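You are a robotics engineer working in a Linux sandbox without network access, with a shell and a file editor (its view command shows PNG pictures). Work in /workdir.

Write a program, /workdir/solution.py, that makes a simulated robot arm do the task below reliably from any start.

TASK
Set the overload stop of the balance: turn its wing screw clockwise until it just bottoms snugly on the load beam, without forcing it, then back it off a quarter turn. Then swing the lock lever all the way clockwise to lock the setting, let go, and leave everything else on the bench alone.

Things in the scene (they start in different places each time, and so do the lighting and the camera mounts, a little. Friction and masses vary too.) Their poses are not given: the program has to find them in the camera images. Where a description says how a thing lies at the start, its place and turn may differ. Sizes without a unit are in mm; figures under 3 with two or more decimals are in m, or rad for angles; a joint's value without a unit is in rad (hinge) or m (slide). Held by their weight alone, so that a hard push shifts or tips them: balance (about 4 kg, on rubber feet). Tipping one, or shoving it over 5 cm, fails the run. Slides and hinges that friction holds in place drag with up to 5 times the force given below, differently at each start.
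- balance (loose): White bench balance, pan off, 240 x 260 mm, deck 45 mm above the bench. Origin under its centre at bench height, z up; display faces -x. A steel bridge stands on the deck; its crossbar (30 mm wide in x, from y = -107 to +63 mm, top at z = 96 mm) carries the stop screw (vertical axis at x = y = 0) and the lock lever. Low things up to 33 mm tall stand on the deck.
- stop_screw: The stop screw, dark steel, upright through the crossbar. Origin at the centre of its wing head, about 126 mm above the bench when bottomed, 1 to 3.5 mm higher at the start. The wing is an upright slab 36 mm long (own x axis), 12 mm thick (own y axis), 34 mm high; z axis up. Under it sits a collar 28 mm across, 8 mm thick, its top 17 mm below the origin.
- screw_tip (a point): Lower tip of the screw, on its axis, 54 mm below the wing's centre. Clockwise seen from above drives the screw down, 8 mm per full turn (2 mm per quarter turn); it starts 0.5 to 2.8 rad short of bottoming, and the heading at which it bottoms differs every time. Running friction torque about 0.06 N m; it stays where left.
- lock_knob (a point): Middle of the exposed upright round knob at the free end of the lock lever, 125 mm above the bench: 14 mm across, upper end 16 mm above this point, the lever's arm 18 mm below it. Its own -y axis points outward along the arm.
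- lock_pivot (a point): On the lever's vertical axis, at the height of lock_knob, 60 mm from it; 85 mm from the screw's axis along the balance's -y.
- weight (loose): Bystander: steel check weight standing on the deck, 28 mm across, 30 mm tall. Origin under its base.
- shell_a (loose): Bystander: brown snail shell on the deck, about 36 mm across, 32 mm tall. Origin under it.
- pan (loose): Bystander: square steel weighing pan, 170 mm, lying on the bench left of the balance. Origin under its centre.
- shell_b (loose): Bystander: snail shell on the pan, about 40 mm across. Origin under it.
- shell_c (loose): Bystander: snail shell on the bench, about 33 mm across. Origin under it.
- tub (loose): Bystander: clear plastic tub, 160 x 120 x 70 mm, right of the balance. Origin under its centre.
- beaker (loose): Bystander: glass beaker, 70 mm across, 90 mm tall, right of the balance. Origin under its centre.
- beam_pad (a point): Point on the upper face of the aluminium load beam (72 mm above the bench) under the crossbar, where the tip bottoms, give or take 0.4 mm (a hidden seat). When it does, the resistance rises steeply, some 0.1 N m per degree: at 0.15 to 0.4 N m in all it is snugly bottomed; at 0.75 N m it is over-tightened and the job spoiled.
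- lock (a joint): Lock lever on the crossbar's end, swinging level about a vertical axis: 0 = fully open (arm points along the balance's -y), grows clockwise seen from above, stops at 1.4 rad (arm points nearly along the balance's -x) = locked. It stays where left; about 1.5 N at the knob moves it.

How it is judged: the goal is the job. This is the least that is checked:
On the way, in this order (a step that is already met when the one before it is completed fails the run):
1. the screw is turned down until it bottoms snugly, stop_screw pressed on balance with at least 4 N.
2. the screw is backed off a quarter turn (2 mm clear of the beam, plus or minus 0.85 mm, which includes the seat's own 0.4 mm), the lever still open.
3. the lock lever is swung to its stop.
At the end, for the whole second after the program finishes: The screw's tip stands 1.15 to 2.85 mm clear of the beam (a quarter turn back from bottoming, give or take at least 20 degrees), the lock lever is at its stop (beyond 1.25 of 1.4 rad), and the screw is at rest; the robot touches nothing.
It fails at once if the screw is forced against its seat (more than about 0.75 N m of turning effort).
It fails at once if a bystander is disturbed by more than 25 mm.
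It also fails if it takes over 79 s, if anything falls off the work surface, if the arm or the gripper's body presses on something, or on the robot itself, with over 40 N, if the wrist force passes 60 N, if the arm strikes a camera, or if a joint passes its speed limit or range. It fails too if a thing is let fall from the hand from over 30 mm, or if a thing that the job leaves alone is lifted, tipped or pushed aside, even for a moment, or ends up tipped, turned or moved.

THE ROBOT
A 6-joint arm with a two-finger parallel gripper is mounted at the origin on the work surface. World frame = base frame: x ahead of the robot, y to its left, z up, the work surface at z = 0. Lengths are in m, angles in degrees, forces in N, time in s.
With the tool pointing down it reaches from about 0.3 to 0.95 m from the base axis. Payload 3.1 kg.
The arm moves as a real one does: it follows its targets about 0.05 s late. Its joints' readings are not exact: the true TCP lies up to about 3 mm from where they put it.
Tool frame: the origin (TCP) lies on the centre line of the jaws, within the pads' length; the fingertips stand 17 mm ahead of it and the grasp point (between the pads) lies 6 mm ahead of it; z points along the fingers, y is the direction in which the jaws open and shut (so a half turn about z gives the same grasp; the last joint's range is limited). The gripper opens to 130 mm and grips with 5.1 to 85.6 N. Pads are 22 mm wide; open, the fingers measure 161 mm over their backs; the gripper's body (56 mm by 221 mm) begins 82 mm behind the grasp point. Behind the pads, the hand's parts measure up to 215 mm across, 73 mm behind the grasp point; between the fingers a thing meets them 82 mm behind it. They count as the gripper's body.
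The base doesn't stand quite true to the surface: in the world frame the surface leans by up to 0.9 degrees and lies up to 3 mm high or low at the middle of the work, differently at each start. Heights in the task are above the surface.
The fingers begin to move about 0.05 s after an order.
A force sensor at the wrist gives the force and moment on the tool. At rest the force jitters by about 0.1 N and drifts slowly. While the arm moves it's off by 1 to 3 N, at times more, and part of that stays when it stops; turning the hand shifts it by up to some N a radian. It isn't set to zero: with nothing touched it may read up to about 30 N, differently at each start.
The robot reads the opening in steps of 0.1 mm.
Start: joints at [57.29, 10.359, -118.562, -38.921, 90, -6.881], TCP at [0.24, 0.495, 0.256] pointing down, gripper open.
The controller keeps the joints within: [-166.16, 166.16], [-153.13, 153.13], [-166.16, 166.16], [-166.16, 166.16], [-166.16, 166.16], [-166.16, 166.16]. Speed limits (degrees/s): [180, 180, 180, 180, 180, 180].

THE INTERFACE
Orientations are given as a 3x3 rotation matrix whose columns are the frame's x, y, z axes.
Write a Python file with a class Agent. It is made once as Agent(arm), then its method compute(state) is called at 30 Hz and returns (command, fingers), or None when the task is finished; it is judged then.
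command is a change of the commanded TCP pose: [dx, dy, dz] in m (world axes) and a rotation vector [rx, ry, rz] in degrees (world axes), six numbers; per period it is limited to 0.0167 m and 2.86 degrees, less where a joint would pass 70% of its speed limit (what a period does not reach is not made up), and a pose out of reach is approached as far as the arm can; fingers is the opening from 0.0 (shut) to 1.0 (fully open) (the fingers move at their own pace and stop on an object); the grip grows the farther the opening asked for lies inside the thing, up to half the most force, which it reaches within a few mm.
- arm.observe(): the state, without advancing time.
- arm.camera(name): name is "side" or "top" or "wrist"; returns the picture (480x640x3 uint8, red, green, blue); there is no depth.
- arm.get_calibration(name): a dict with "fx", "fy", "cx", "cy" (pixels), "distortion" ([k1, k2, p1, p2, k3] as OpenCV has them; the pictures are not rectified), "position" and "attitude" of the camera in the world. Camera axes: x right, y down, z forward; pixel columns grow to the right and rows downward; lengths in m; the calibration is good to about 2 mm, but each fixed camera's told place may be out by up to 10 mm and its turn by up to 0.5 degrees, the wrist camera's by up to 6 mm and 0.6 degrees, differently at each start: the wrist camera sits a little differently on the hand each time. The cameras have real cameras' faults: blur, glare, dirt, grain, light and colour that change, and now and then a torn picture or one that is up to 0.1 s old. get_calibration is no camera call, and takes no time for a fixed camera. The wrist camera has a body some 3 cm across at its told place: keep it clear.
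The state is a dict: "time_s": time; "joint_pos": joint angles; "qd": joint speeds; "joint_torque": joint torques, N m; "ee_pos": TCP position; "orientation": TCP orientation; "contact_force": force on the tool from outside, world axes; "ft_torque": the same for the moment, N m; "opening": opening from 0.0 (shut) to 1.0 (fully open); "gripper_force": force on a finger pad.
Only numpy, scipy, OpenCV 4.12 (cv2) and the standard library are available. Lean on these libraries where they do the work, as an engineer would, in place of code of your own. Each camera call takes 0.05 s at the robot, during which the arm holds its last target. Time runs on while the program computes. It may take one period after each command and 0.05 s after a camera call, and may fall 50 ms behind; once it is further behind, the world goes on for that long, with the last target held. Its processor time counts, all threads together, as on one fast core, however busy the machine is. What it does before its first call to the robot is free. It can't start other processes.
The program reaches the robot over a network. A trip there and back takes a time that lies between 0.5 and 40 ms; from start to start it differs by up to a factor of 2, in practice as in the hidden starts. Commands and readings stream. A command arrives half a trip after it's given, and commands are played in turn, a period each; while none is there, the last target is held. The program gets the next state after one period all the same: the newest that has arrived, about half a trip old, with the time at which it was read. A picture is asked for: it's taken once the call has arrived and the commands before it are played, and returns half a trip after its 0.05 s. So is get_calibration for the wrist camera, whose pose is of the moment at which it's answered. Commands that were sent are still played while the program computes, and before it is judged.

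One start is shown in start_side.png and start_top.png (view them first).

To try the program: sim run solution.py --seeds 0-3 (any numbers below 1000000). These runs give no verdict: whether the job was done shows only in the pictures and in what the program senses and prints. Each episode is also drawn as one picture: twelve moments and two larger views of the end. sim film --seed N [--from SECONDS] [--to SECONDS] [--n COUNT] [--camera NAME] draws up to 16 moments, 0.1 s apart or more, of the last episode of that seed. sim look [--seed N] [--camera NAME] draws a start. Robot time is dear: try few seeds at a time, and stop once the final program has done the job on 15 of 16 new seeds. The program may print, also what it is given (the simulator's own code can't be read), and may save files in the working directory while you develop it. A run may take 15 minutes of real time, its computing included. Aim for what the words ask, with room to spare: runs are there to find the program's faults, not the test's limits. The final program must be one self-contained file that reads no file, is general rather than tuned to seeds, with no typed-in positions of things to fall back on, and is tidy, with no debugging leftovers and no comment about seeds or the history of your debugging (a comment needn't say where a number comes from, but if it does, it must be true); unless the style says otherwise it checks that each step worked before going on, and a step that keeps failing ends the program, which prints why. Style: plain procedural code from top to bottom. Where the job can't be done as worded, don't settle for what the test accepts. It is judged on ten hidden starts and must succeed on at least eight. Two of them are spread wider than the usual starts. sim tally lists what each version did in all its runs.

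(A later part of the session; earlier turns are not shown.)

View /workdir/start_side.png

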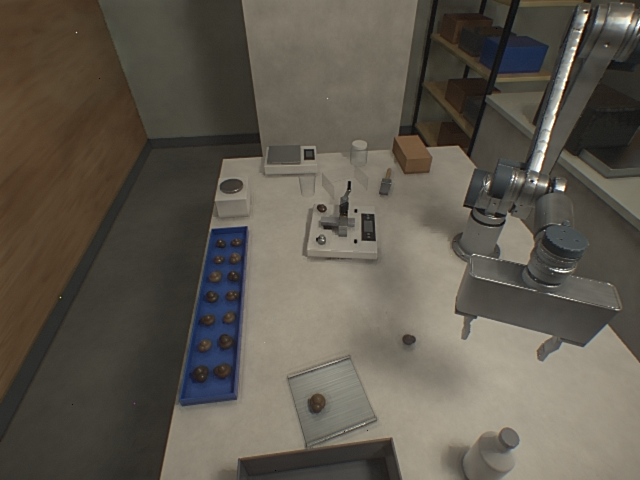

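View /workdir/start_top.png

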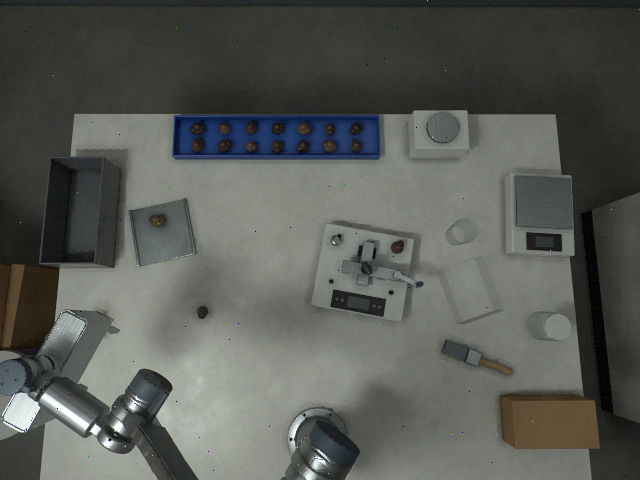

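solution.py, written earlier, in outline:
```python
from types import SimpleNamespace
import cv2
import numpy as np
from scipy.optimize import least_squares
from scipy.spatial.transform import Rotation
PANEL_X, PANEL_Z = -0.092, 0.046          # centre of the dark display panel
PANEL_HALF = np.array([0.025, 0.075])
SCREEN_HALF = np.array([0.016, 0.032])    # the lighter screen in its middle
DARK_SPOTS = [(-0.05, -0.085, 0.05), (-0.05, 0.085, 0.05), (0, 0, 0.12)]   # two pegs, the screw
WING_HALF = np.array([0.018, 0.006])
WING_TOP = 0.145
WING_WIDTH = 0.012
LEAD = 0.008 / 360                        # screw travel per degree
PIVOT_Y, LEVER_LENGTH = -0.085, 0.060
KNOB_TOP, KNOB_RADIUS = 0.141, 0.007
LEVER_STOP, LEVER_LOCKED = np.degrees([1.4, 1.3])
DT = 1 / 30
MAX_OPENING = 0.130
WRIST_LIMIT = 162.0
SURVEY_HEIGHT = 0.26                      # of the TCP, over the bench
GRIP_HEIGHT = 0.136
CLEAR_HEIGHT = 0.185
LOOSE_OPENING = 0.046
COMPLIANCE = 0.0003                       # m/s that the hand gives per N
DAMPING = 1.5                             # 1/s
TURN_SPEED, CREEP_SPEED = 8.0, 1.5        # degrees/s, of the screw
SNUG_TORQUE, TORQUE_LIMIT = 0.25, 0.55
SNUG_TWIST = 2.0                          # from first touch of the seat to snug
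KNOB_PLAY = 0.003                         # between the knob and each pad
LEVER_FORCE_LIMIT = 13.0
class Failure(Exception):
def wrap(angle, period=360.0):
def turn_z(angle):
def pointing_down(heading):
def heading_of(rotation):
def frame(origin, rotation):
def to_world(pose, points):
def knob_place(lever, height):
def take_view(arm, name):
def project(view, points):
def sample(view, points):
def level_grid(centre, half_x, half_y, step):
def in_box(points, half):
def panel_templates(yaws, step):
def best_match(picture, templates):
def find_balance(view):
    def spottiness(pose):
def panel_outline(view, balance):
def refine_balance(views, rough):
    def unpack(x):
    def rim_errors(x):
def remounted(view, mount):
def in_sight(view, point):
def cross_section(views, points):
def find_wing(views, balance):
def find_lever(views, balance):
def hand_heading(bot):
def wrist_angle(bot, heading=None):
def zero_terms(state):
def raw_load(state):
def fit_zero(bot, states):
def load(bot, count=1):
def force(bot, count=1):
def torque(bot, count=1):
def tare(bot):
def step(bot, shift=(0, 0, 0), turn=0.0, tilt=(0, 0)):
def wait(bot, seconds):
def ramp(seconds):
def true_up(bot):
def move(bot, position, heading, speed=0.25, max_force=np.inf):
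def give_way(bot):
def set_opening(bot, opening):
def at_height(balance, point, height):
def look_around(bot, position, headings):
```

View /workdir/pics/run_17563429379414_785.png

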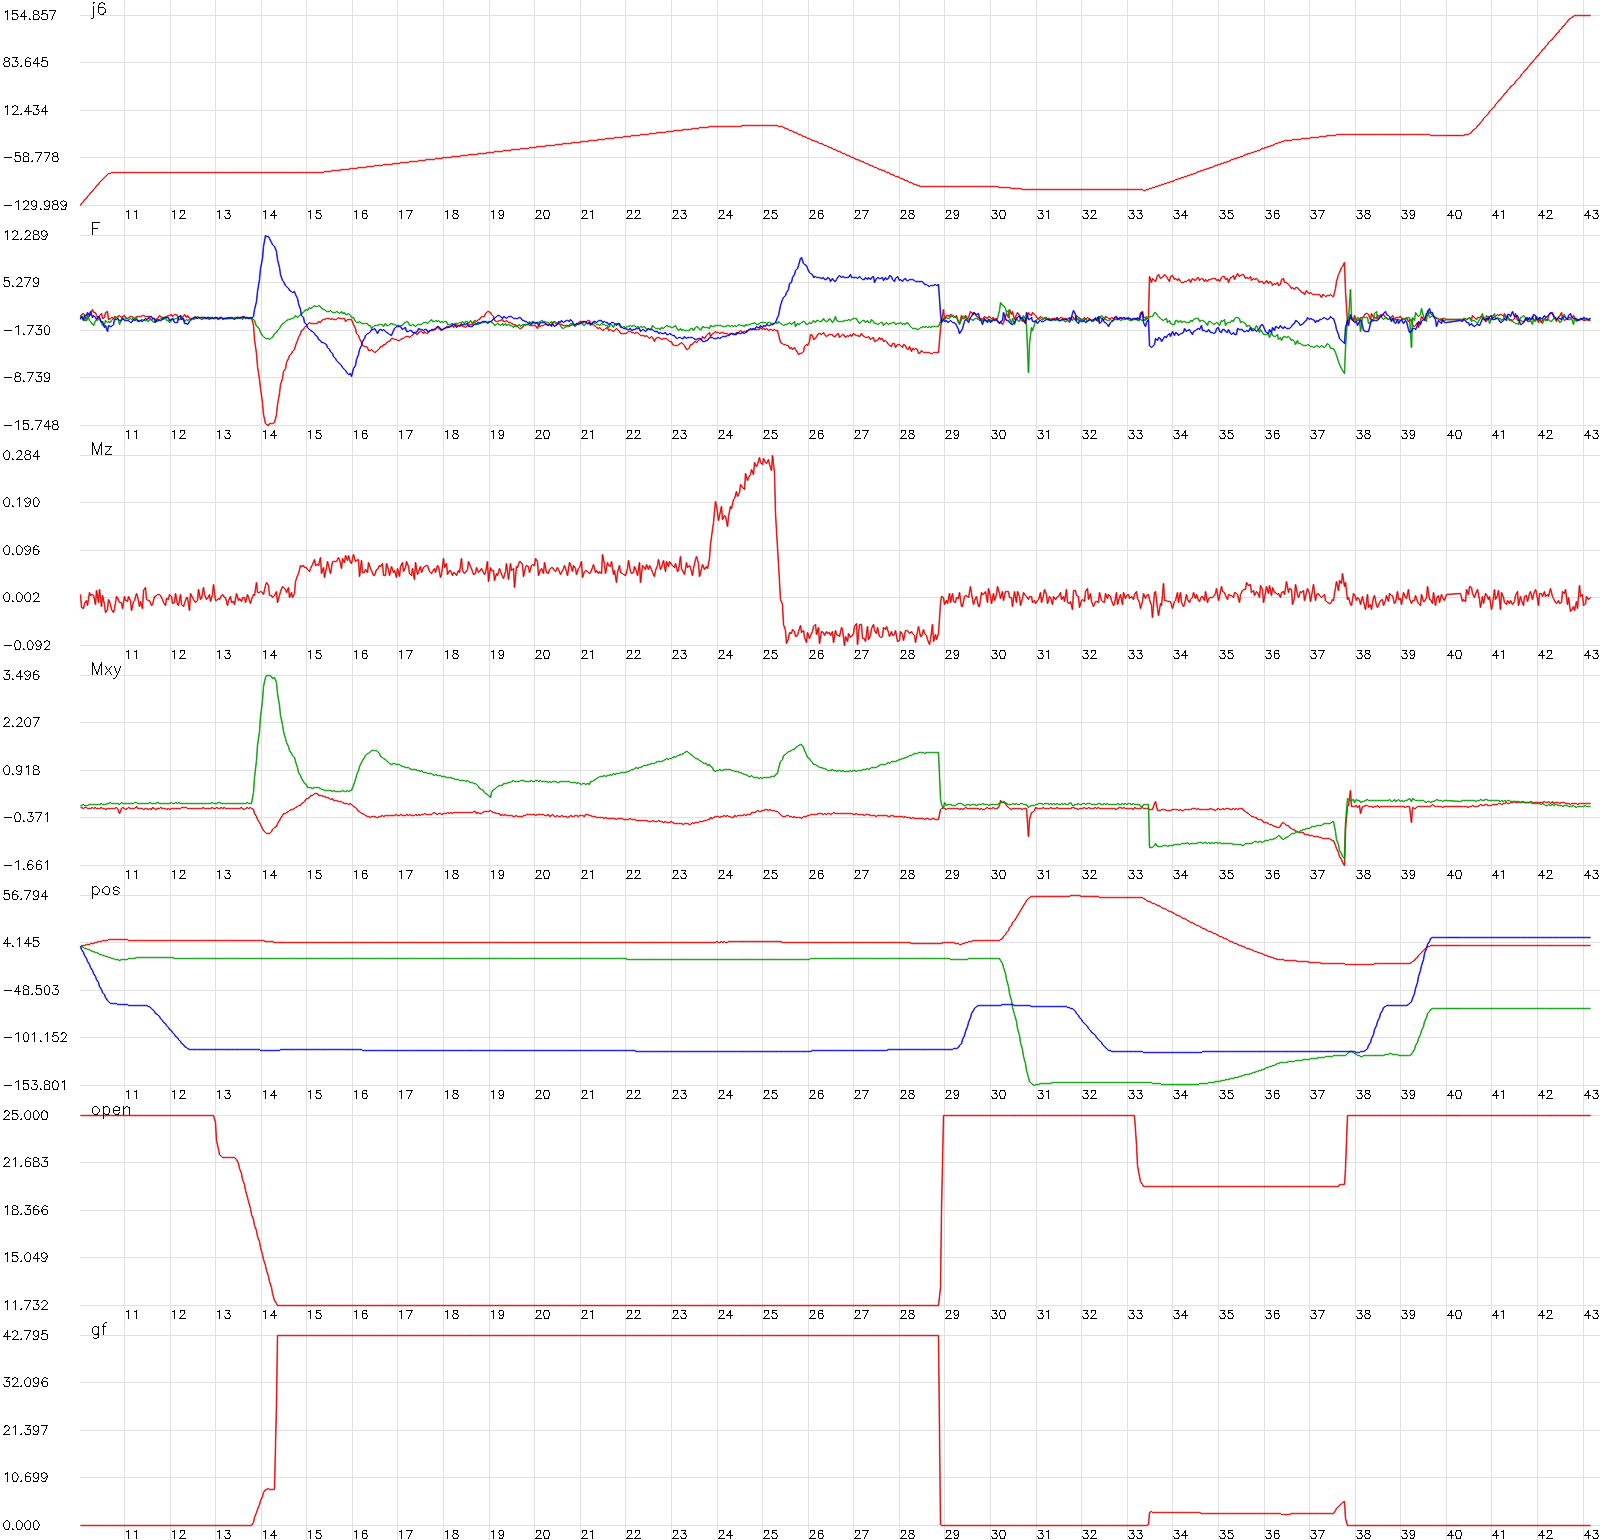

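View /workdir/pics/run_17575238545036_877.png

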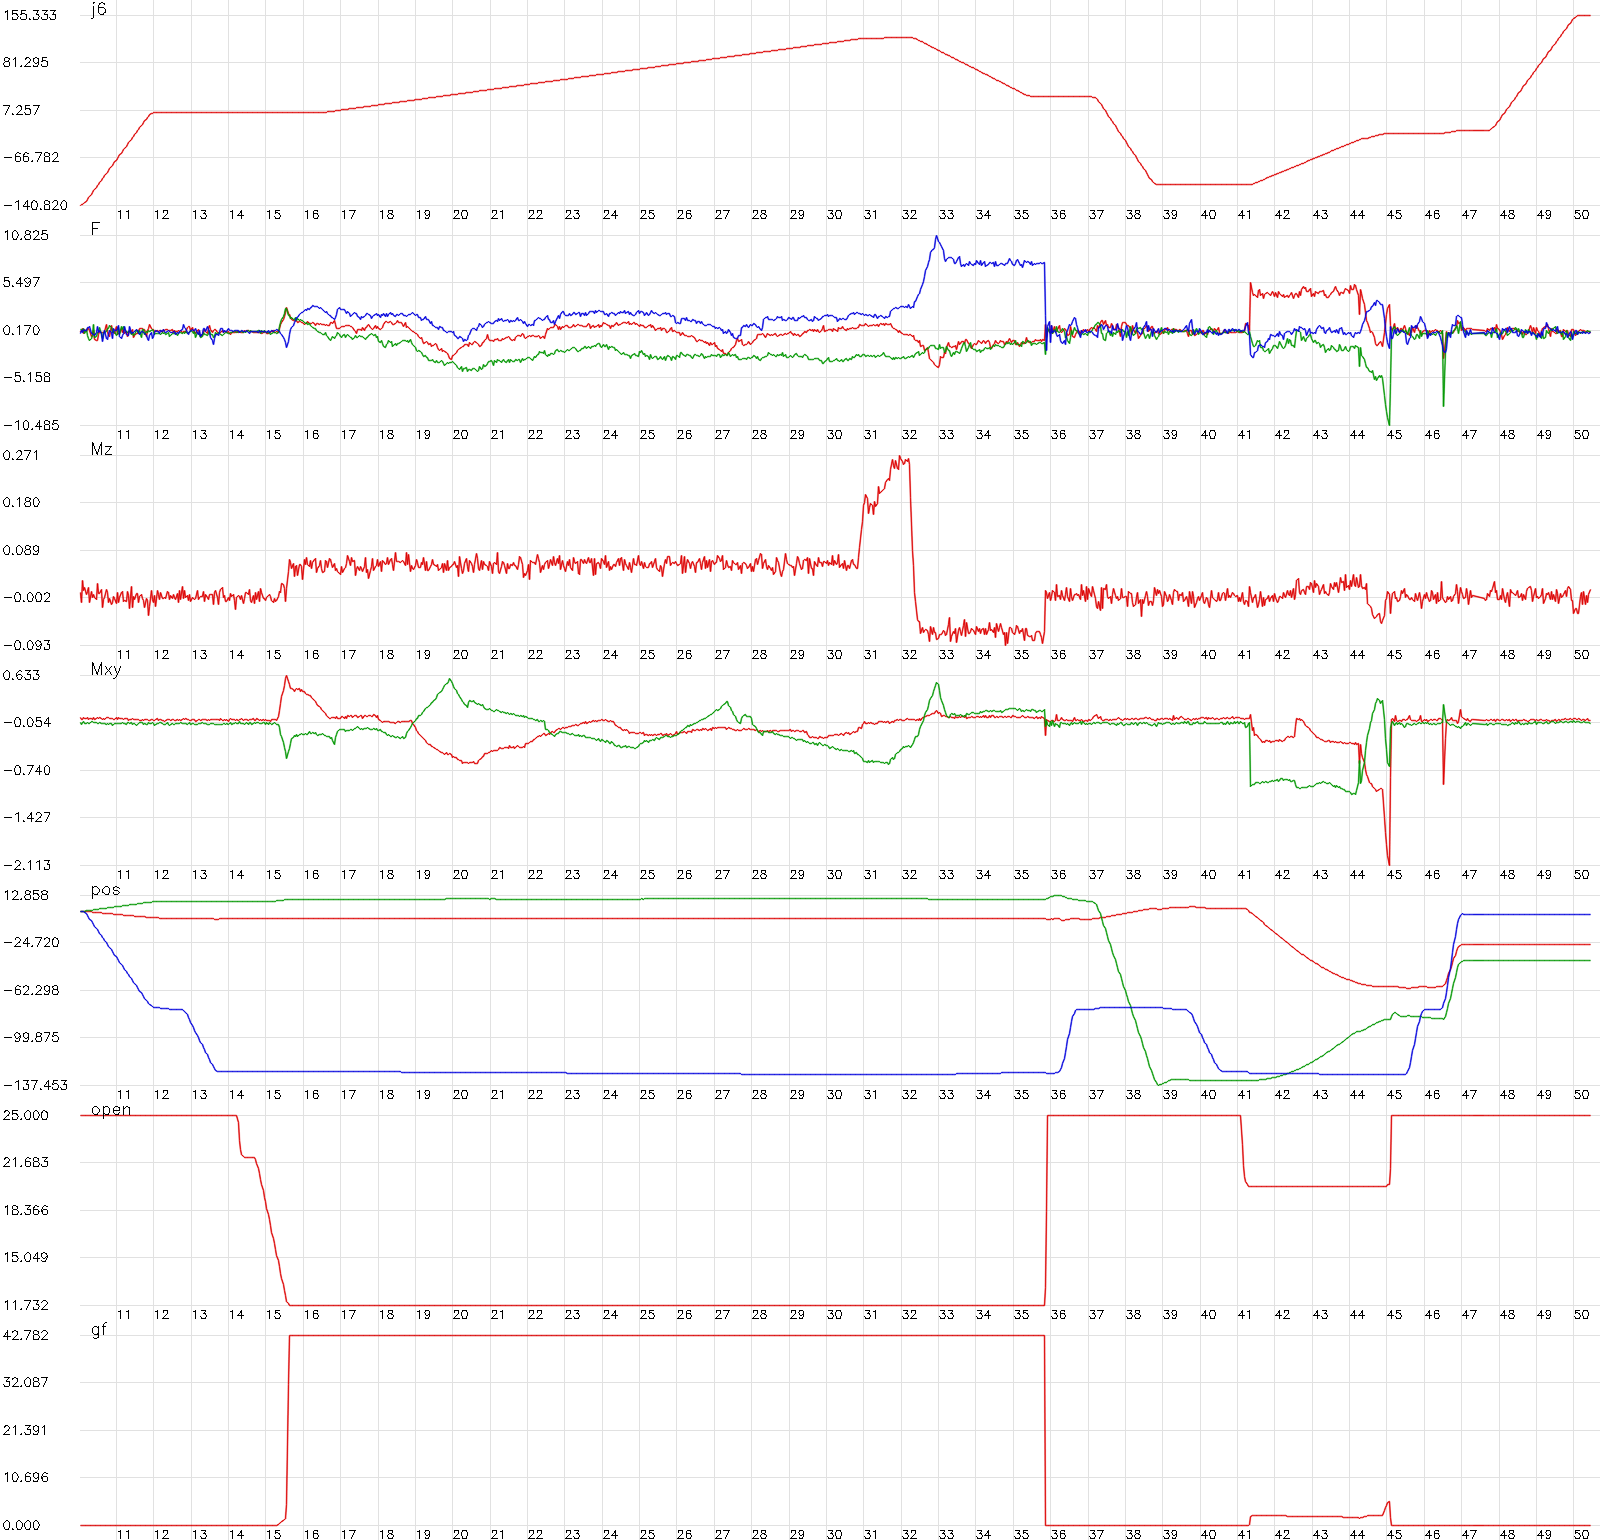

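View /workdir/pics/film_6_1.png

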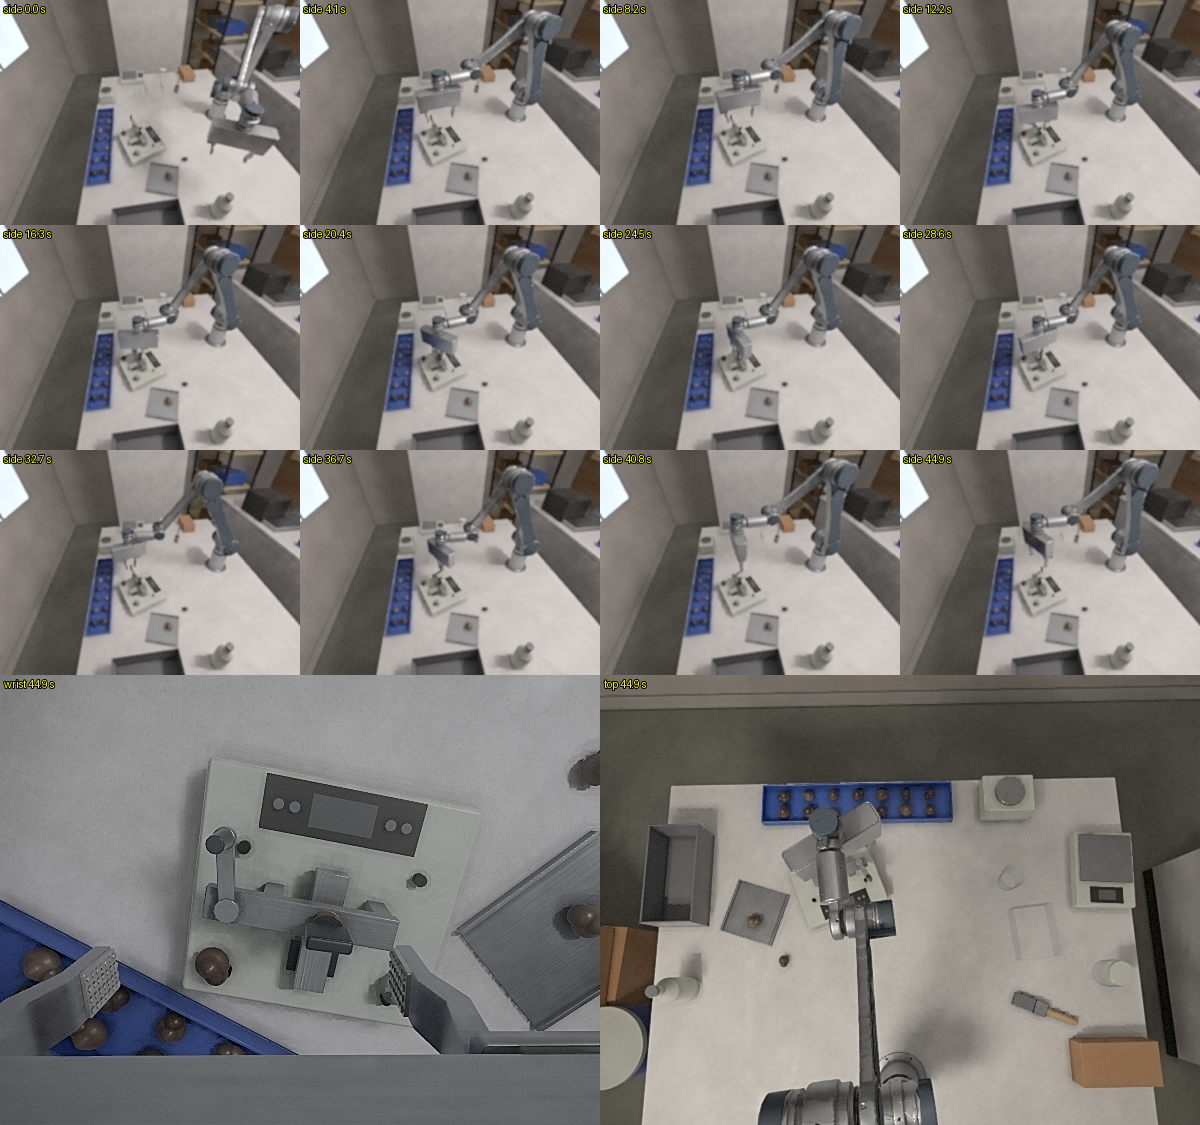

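```bash
cd /workdir; cat > a5.py <<'E'
import sys,pickle
import solution as S
from solution import *
np.set_printoptions(precision=2,suppress=True,linewidth=200)
sc=[];bm=S.best_match
def b2(p,t):
    r=bm(p,t); sc.append(r[0]); return r
S.best_match=b2
rows=[]
for f in sys.argv[1:]:
    D=pickle.load(open(f,'rb'));H=D['hist'];sc.clear()
    V=[v for n,v in D['views'] if n=='take_view']
    for v in V:v.grey=v.grey.astype('f4')
    r=find_balance(V[0]);B,M=refine_balance(V[1:5],r);W=[remounted(v,M) for v in V[1:]]
    w,h=find_wing(W[:4],B);lv=[find_lever(W[:4],B)]
    if len(W)>4: find_wing(W[-2:],B);lv.append(find_lever(W[-2:],B))
    g=lambda k:np.array([s[k] for s in H]);ev={e[0]:e for e in D['ev'][::-1]}
    e=ev['bottom_screw'];p=g('ee_pos')[e[1]:e[2]].mean(0);hd=heading_of(H[e[1]]['orientation'])
    L=np.array([raw_load(s)-zero_terms(s)@e[3] for s in H]);T=np.convolve(L[:,3],np.ones(3)/3,'same')
    sh=[]
    for v in W[-2:]:
        rr,s=panel_outline(v,B);c=v.pose
        ey=(c.origin-B.origin)@B.rotation;rr=rr@c.rotation.T@B.rotation;hh=ey+rr*(PANEL_Z-ey[2])/rr[:,2:]-[PANEL_X,0,0]
        sh.append([500*sum(np.median(hh[(s==(a,k)).all(1),a]) for k in (-1,1)) for a in (0,1)])
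    mx=lambda n:np.linalg.norm(L[ev[n][1]:ev[n][2],:3],axis=1).max()
    print(f[-6:-3],'at',B.origin[:2],round(heading_of(B.rotation)),'sc',np.array(sc),'lev',lv,'tilt',np.degrees(B.rotation[:2,2]),'\n    grip-wing',(p-w)[:2]*1e3,'grip-axis',((p-B.origin)@B.rotation)[:2]*1e3,'j6 %.0f %.0f'%(H[e[1]]['joint_pos'][5],H[e[2]]['joint_pos'][5]),'Trun %.2f Tmax %.2f'%(np.median(T[e[1]:e[2]]),T[e[1]:e[2]+9].max()),'F %.0f %.0f %.0f %.0f'%tuple(mx(n) for n in ('grip_wing','bottom_screw','loosen','swing_lever')),'shift',np.mean(sh,0),'regrip' if 'regrip_wing' in ev else '')
    G=to_world(B,level_grid([-.02,-.065,.142],.06,.105,.0006))
    rows.append(np.hstack([cross_section(W[:4],G),cross_section(W[-2:],G),cv2.resize(W[0].grey,(268,201))]))
if len(rows)%2:rows.append(rows[0]*0)
cv2.imwrite('m.png',np.vstack([np.hstack(rows[i:i+2]) for i in range(0,len(rows),2)]).astype('u1'))
E
python3 a5.py $(ls -tr d/run*|tail -4)
```

View /workdir/m.png

```text
726 at [ 0.59 -0.1 ] -22 sc [0.92 0.96 0.92 0.96 0.97 0.87 0.7  0.93 0.95] lev [np.float64(8.0), np.float64(80.0)] tilt [ 0.02 -0.11] 
    grip-wing [-0.94 -0.43] grip-axis [-0.2  -1.77] j6 -4 87 Trun 0.06 Tmax 0.25 F 2 9 8 10 shift [0.09 0.17] 
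496 at [ 0.55 -0.01] -19 sc [0.94 0.93 0.93 0.95 0.95 0.77 0.7  0.96 0.95] lev [np.float64(18.0), np.float64(81.0)] tilt [-0.1 -0.5] 
    grip-wing [-0.52  0.12] grip-axis [-1.02 -1.64] j6 -157 -70 Trun 0.07 Tmax 0.28 F 6 8 8 12 shift [ 0.05 -0.07] 
785 at [0.61 0.19] 21 sc [0.94 0.95 0.92 0.95 0.96 0.75 0.63 0.92 0.95] lev [np.float64(5.0), np.float64(83.0)] tilt [ 1.63 -0.  ] 
    grip-wing [-1.77 -0.23] grip-axis [-2.98  1.31] j6 -82 -11 Trun 0.06 Tmax 0.27 F 20 9 10 12 shift [-0.39  0.24] 
877 at [ 0.62 -0.03] 4 sc [0.82 0.8  0.89 0.92 0.82 0.69 0.66 0.9  0.79] lev [np.float64(6.0), np.float64(82.0)] tilt [0.52 0.05] 
    grip-wing [0.41 2.52] grip-axis [-4.32 -0.01] j6 3 120 Trun 0.06 Tmax 0.26 F 4 5 12 11 shift [-0.07  0.15]
```

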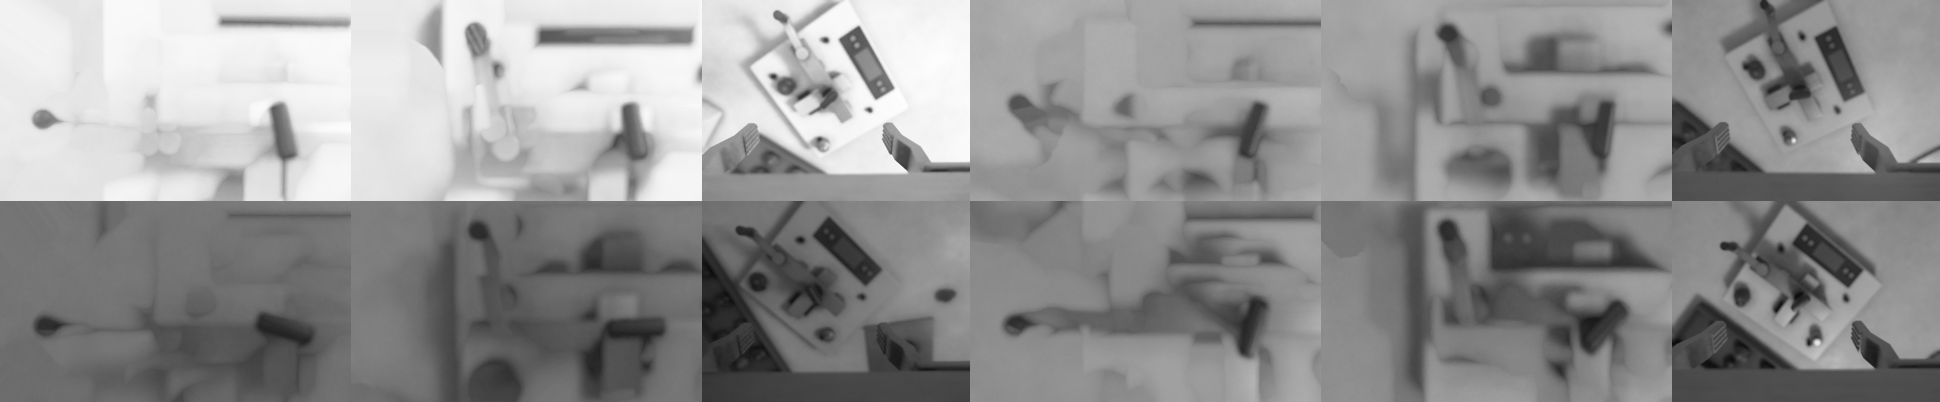

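```bash
cd /workdir; cat > a6.py <<'E'
import sys,pickle
from solution import *
np.set_printoptions(precision=1,suppress=True,linewidth=200)
def fw(views,balance,sig,top=WING_TOP,mode=0):
    grid = to_world(balance, level_grid([0, 0, top], 0.032, 0.032, 0.0005))
    patch = level_grid([0, 0, 0], 0.024, 0.024, 0.0005)
    hp=lambda a:cv2.GaussianBlur(a,(0,0),1.5)-cv2.GaussianBlur(a,(0,0),sig)
    T=[(yaw, hp(1 - np.float32(in_box(patch @ turn_z(yaw), WING_HALF)))) for yaw in range(-90, 90, 2)]
    im=cross_section(views,grid) if mode==0 else np.mean([np.log(sample(v,grid)+5) for v in views],0)
    if mode==0: im=np.log(im+5)
    s,y,p=best_match(hp(im),T);return grid[p],heading_of(balance.rotation)+y,s
for f in sys.argv[1:]:
    D=pickle.load(open(f,'rb'));H=D['hist']
    V=[v for n,v in D['views'] if n=='take_view']
    for v in V:v.grey=v.grey.astype('f4')
    r=find_balance(V[0]);B,M=refine_balance(V[1:5],r);W=[remounted(v,M) for v in V[1:]]
    g=lambda k:np.array([s[k] for s in H]);ev={e[0]:e for e in D['ev'][::-1]}
    e=ev['bottom_screw'];p=g('ee_pos')[e[1]:e[2]];R=g('orientation')[e[1]:e[2]]
    z=p[:,0]+1j*p[:,1];u=R[:,0,0]+1j*R[:,1,0];c,o=np.linalg.lstsq(np.c_[np.ones_like(u),u],z,rcond=None)[0]
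    u0=u[0];tr=lambda w:(lambda d:np.array([d.real,d.imag])*1e3)((w[0]+1j*w[1]-z[0])/u0)
    fin=heading_of(H[[e for e in D['ev'] if e[0]=='loosen'][-1][2]]['orientation'])
    w,h=find_wing(W[:4],B)
    print(f[-6:-3],'(tool axes, rel. grip) circle centre',tr([c.real,c.imag]),'axis',tr(to_world(B,[0,0,.13])),'axis0',tr(B.origin+B.rotation@[0,0,.046]),'old',tr(w),'%.0f'%h,'fin err %.0f'%wrap(find_wing(W[-2:],B)[1]-fin,180))
    for sig,mode in ((4,0),(7,0),(4,1)):
        w,h,s=fw(W[:4],B,sig,mode=mode);w2,h2,s2=fw(W[-2:],B,sig,mode=mode)
        print('    ',sig,mode,tr(w),'%.0f %.2f'%(h,s),tr(w2),'fin err %.0f %.2f'%(wrap(h2-fin,180),s2))
E
python3 a6.py $(ls -tr d/run*|tail -4)
```

```text
726 (tool axes, rel. grip) circle centre [-2.5  0.2] axis [-0.5  0.2] axis0 [-0.5  0.4] old [-0.1 -0.9] -12 fin err -4
     4 0 [-0.4  0.7] -12 0.45 [-0.  -0.4] fin err -2 0.41
     7 0 [-0.9  0.3] -10 0.63 [-0.5 -0.3] fin err -0 0.53
     4 1 [-1.5 -0.1] -12 0.54 [-1.  -0.2] fin err 6 0.44
496 (tool axes, rel. grip) circle centre [ 2.2 -0.3] axis [ 0.2 -0.5] axis0 [ 0.4 -1.2] old [0.3 1.2] -31 fin err -4
     4 0 [1.  5.4] -41 0.33 [0.2 1.7] fin err -8 0.34
     7 0 [ 1.1 -0.2] -33 0.45 [1.1 2.4] fin err -4 0.51
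     4 1 [ 1.2 -0.7] -31 0.37 [3.3 3.9] fin err -2 0.44
785 (tool axes, rel. grip) circle centre [-0.9 -0.1] axis [-0.5 -3.7] axis0 [-0.3 -1.3] old [ 0.  -2.4] 93 fin err -1
     4 0 [ 0.3 -0.2] 97 0.52 [-1.2 -0.2] fin err 1 0.38
     7 0 [-0.1 -0.3] 97 0.66 [-1.7 -0.3] fin err -1 0.53
     4 1 [-0.6 -0.5] 95 0.48 [-1.6 -0.8] fin err -3 0.32
877 (tool axes, rel. grip) circle centre [0.1 0.3] axis [4.1 1.4] axis0 [3.4 1.2] old [ 0.1 -2.3] -12 fin err -5
     4 0 [0.3 0.9] -10 0.46 [-0.8 -1. ] fin err -1 0.41
     7 0 [ 0.1 -0.2] -12 0.53 [-1.2 -1.1] fin err -5 0.51
     4 1 [ 0.5 -0.1] -10 0.48 [-1.4 -2.2] fin err -9 0.32
```

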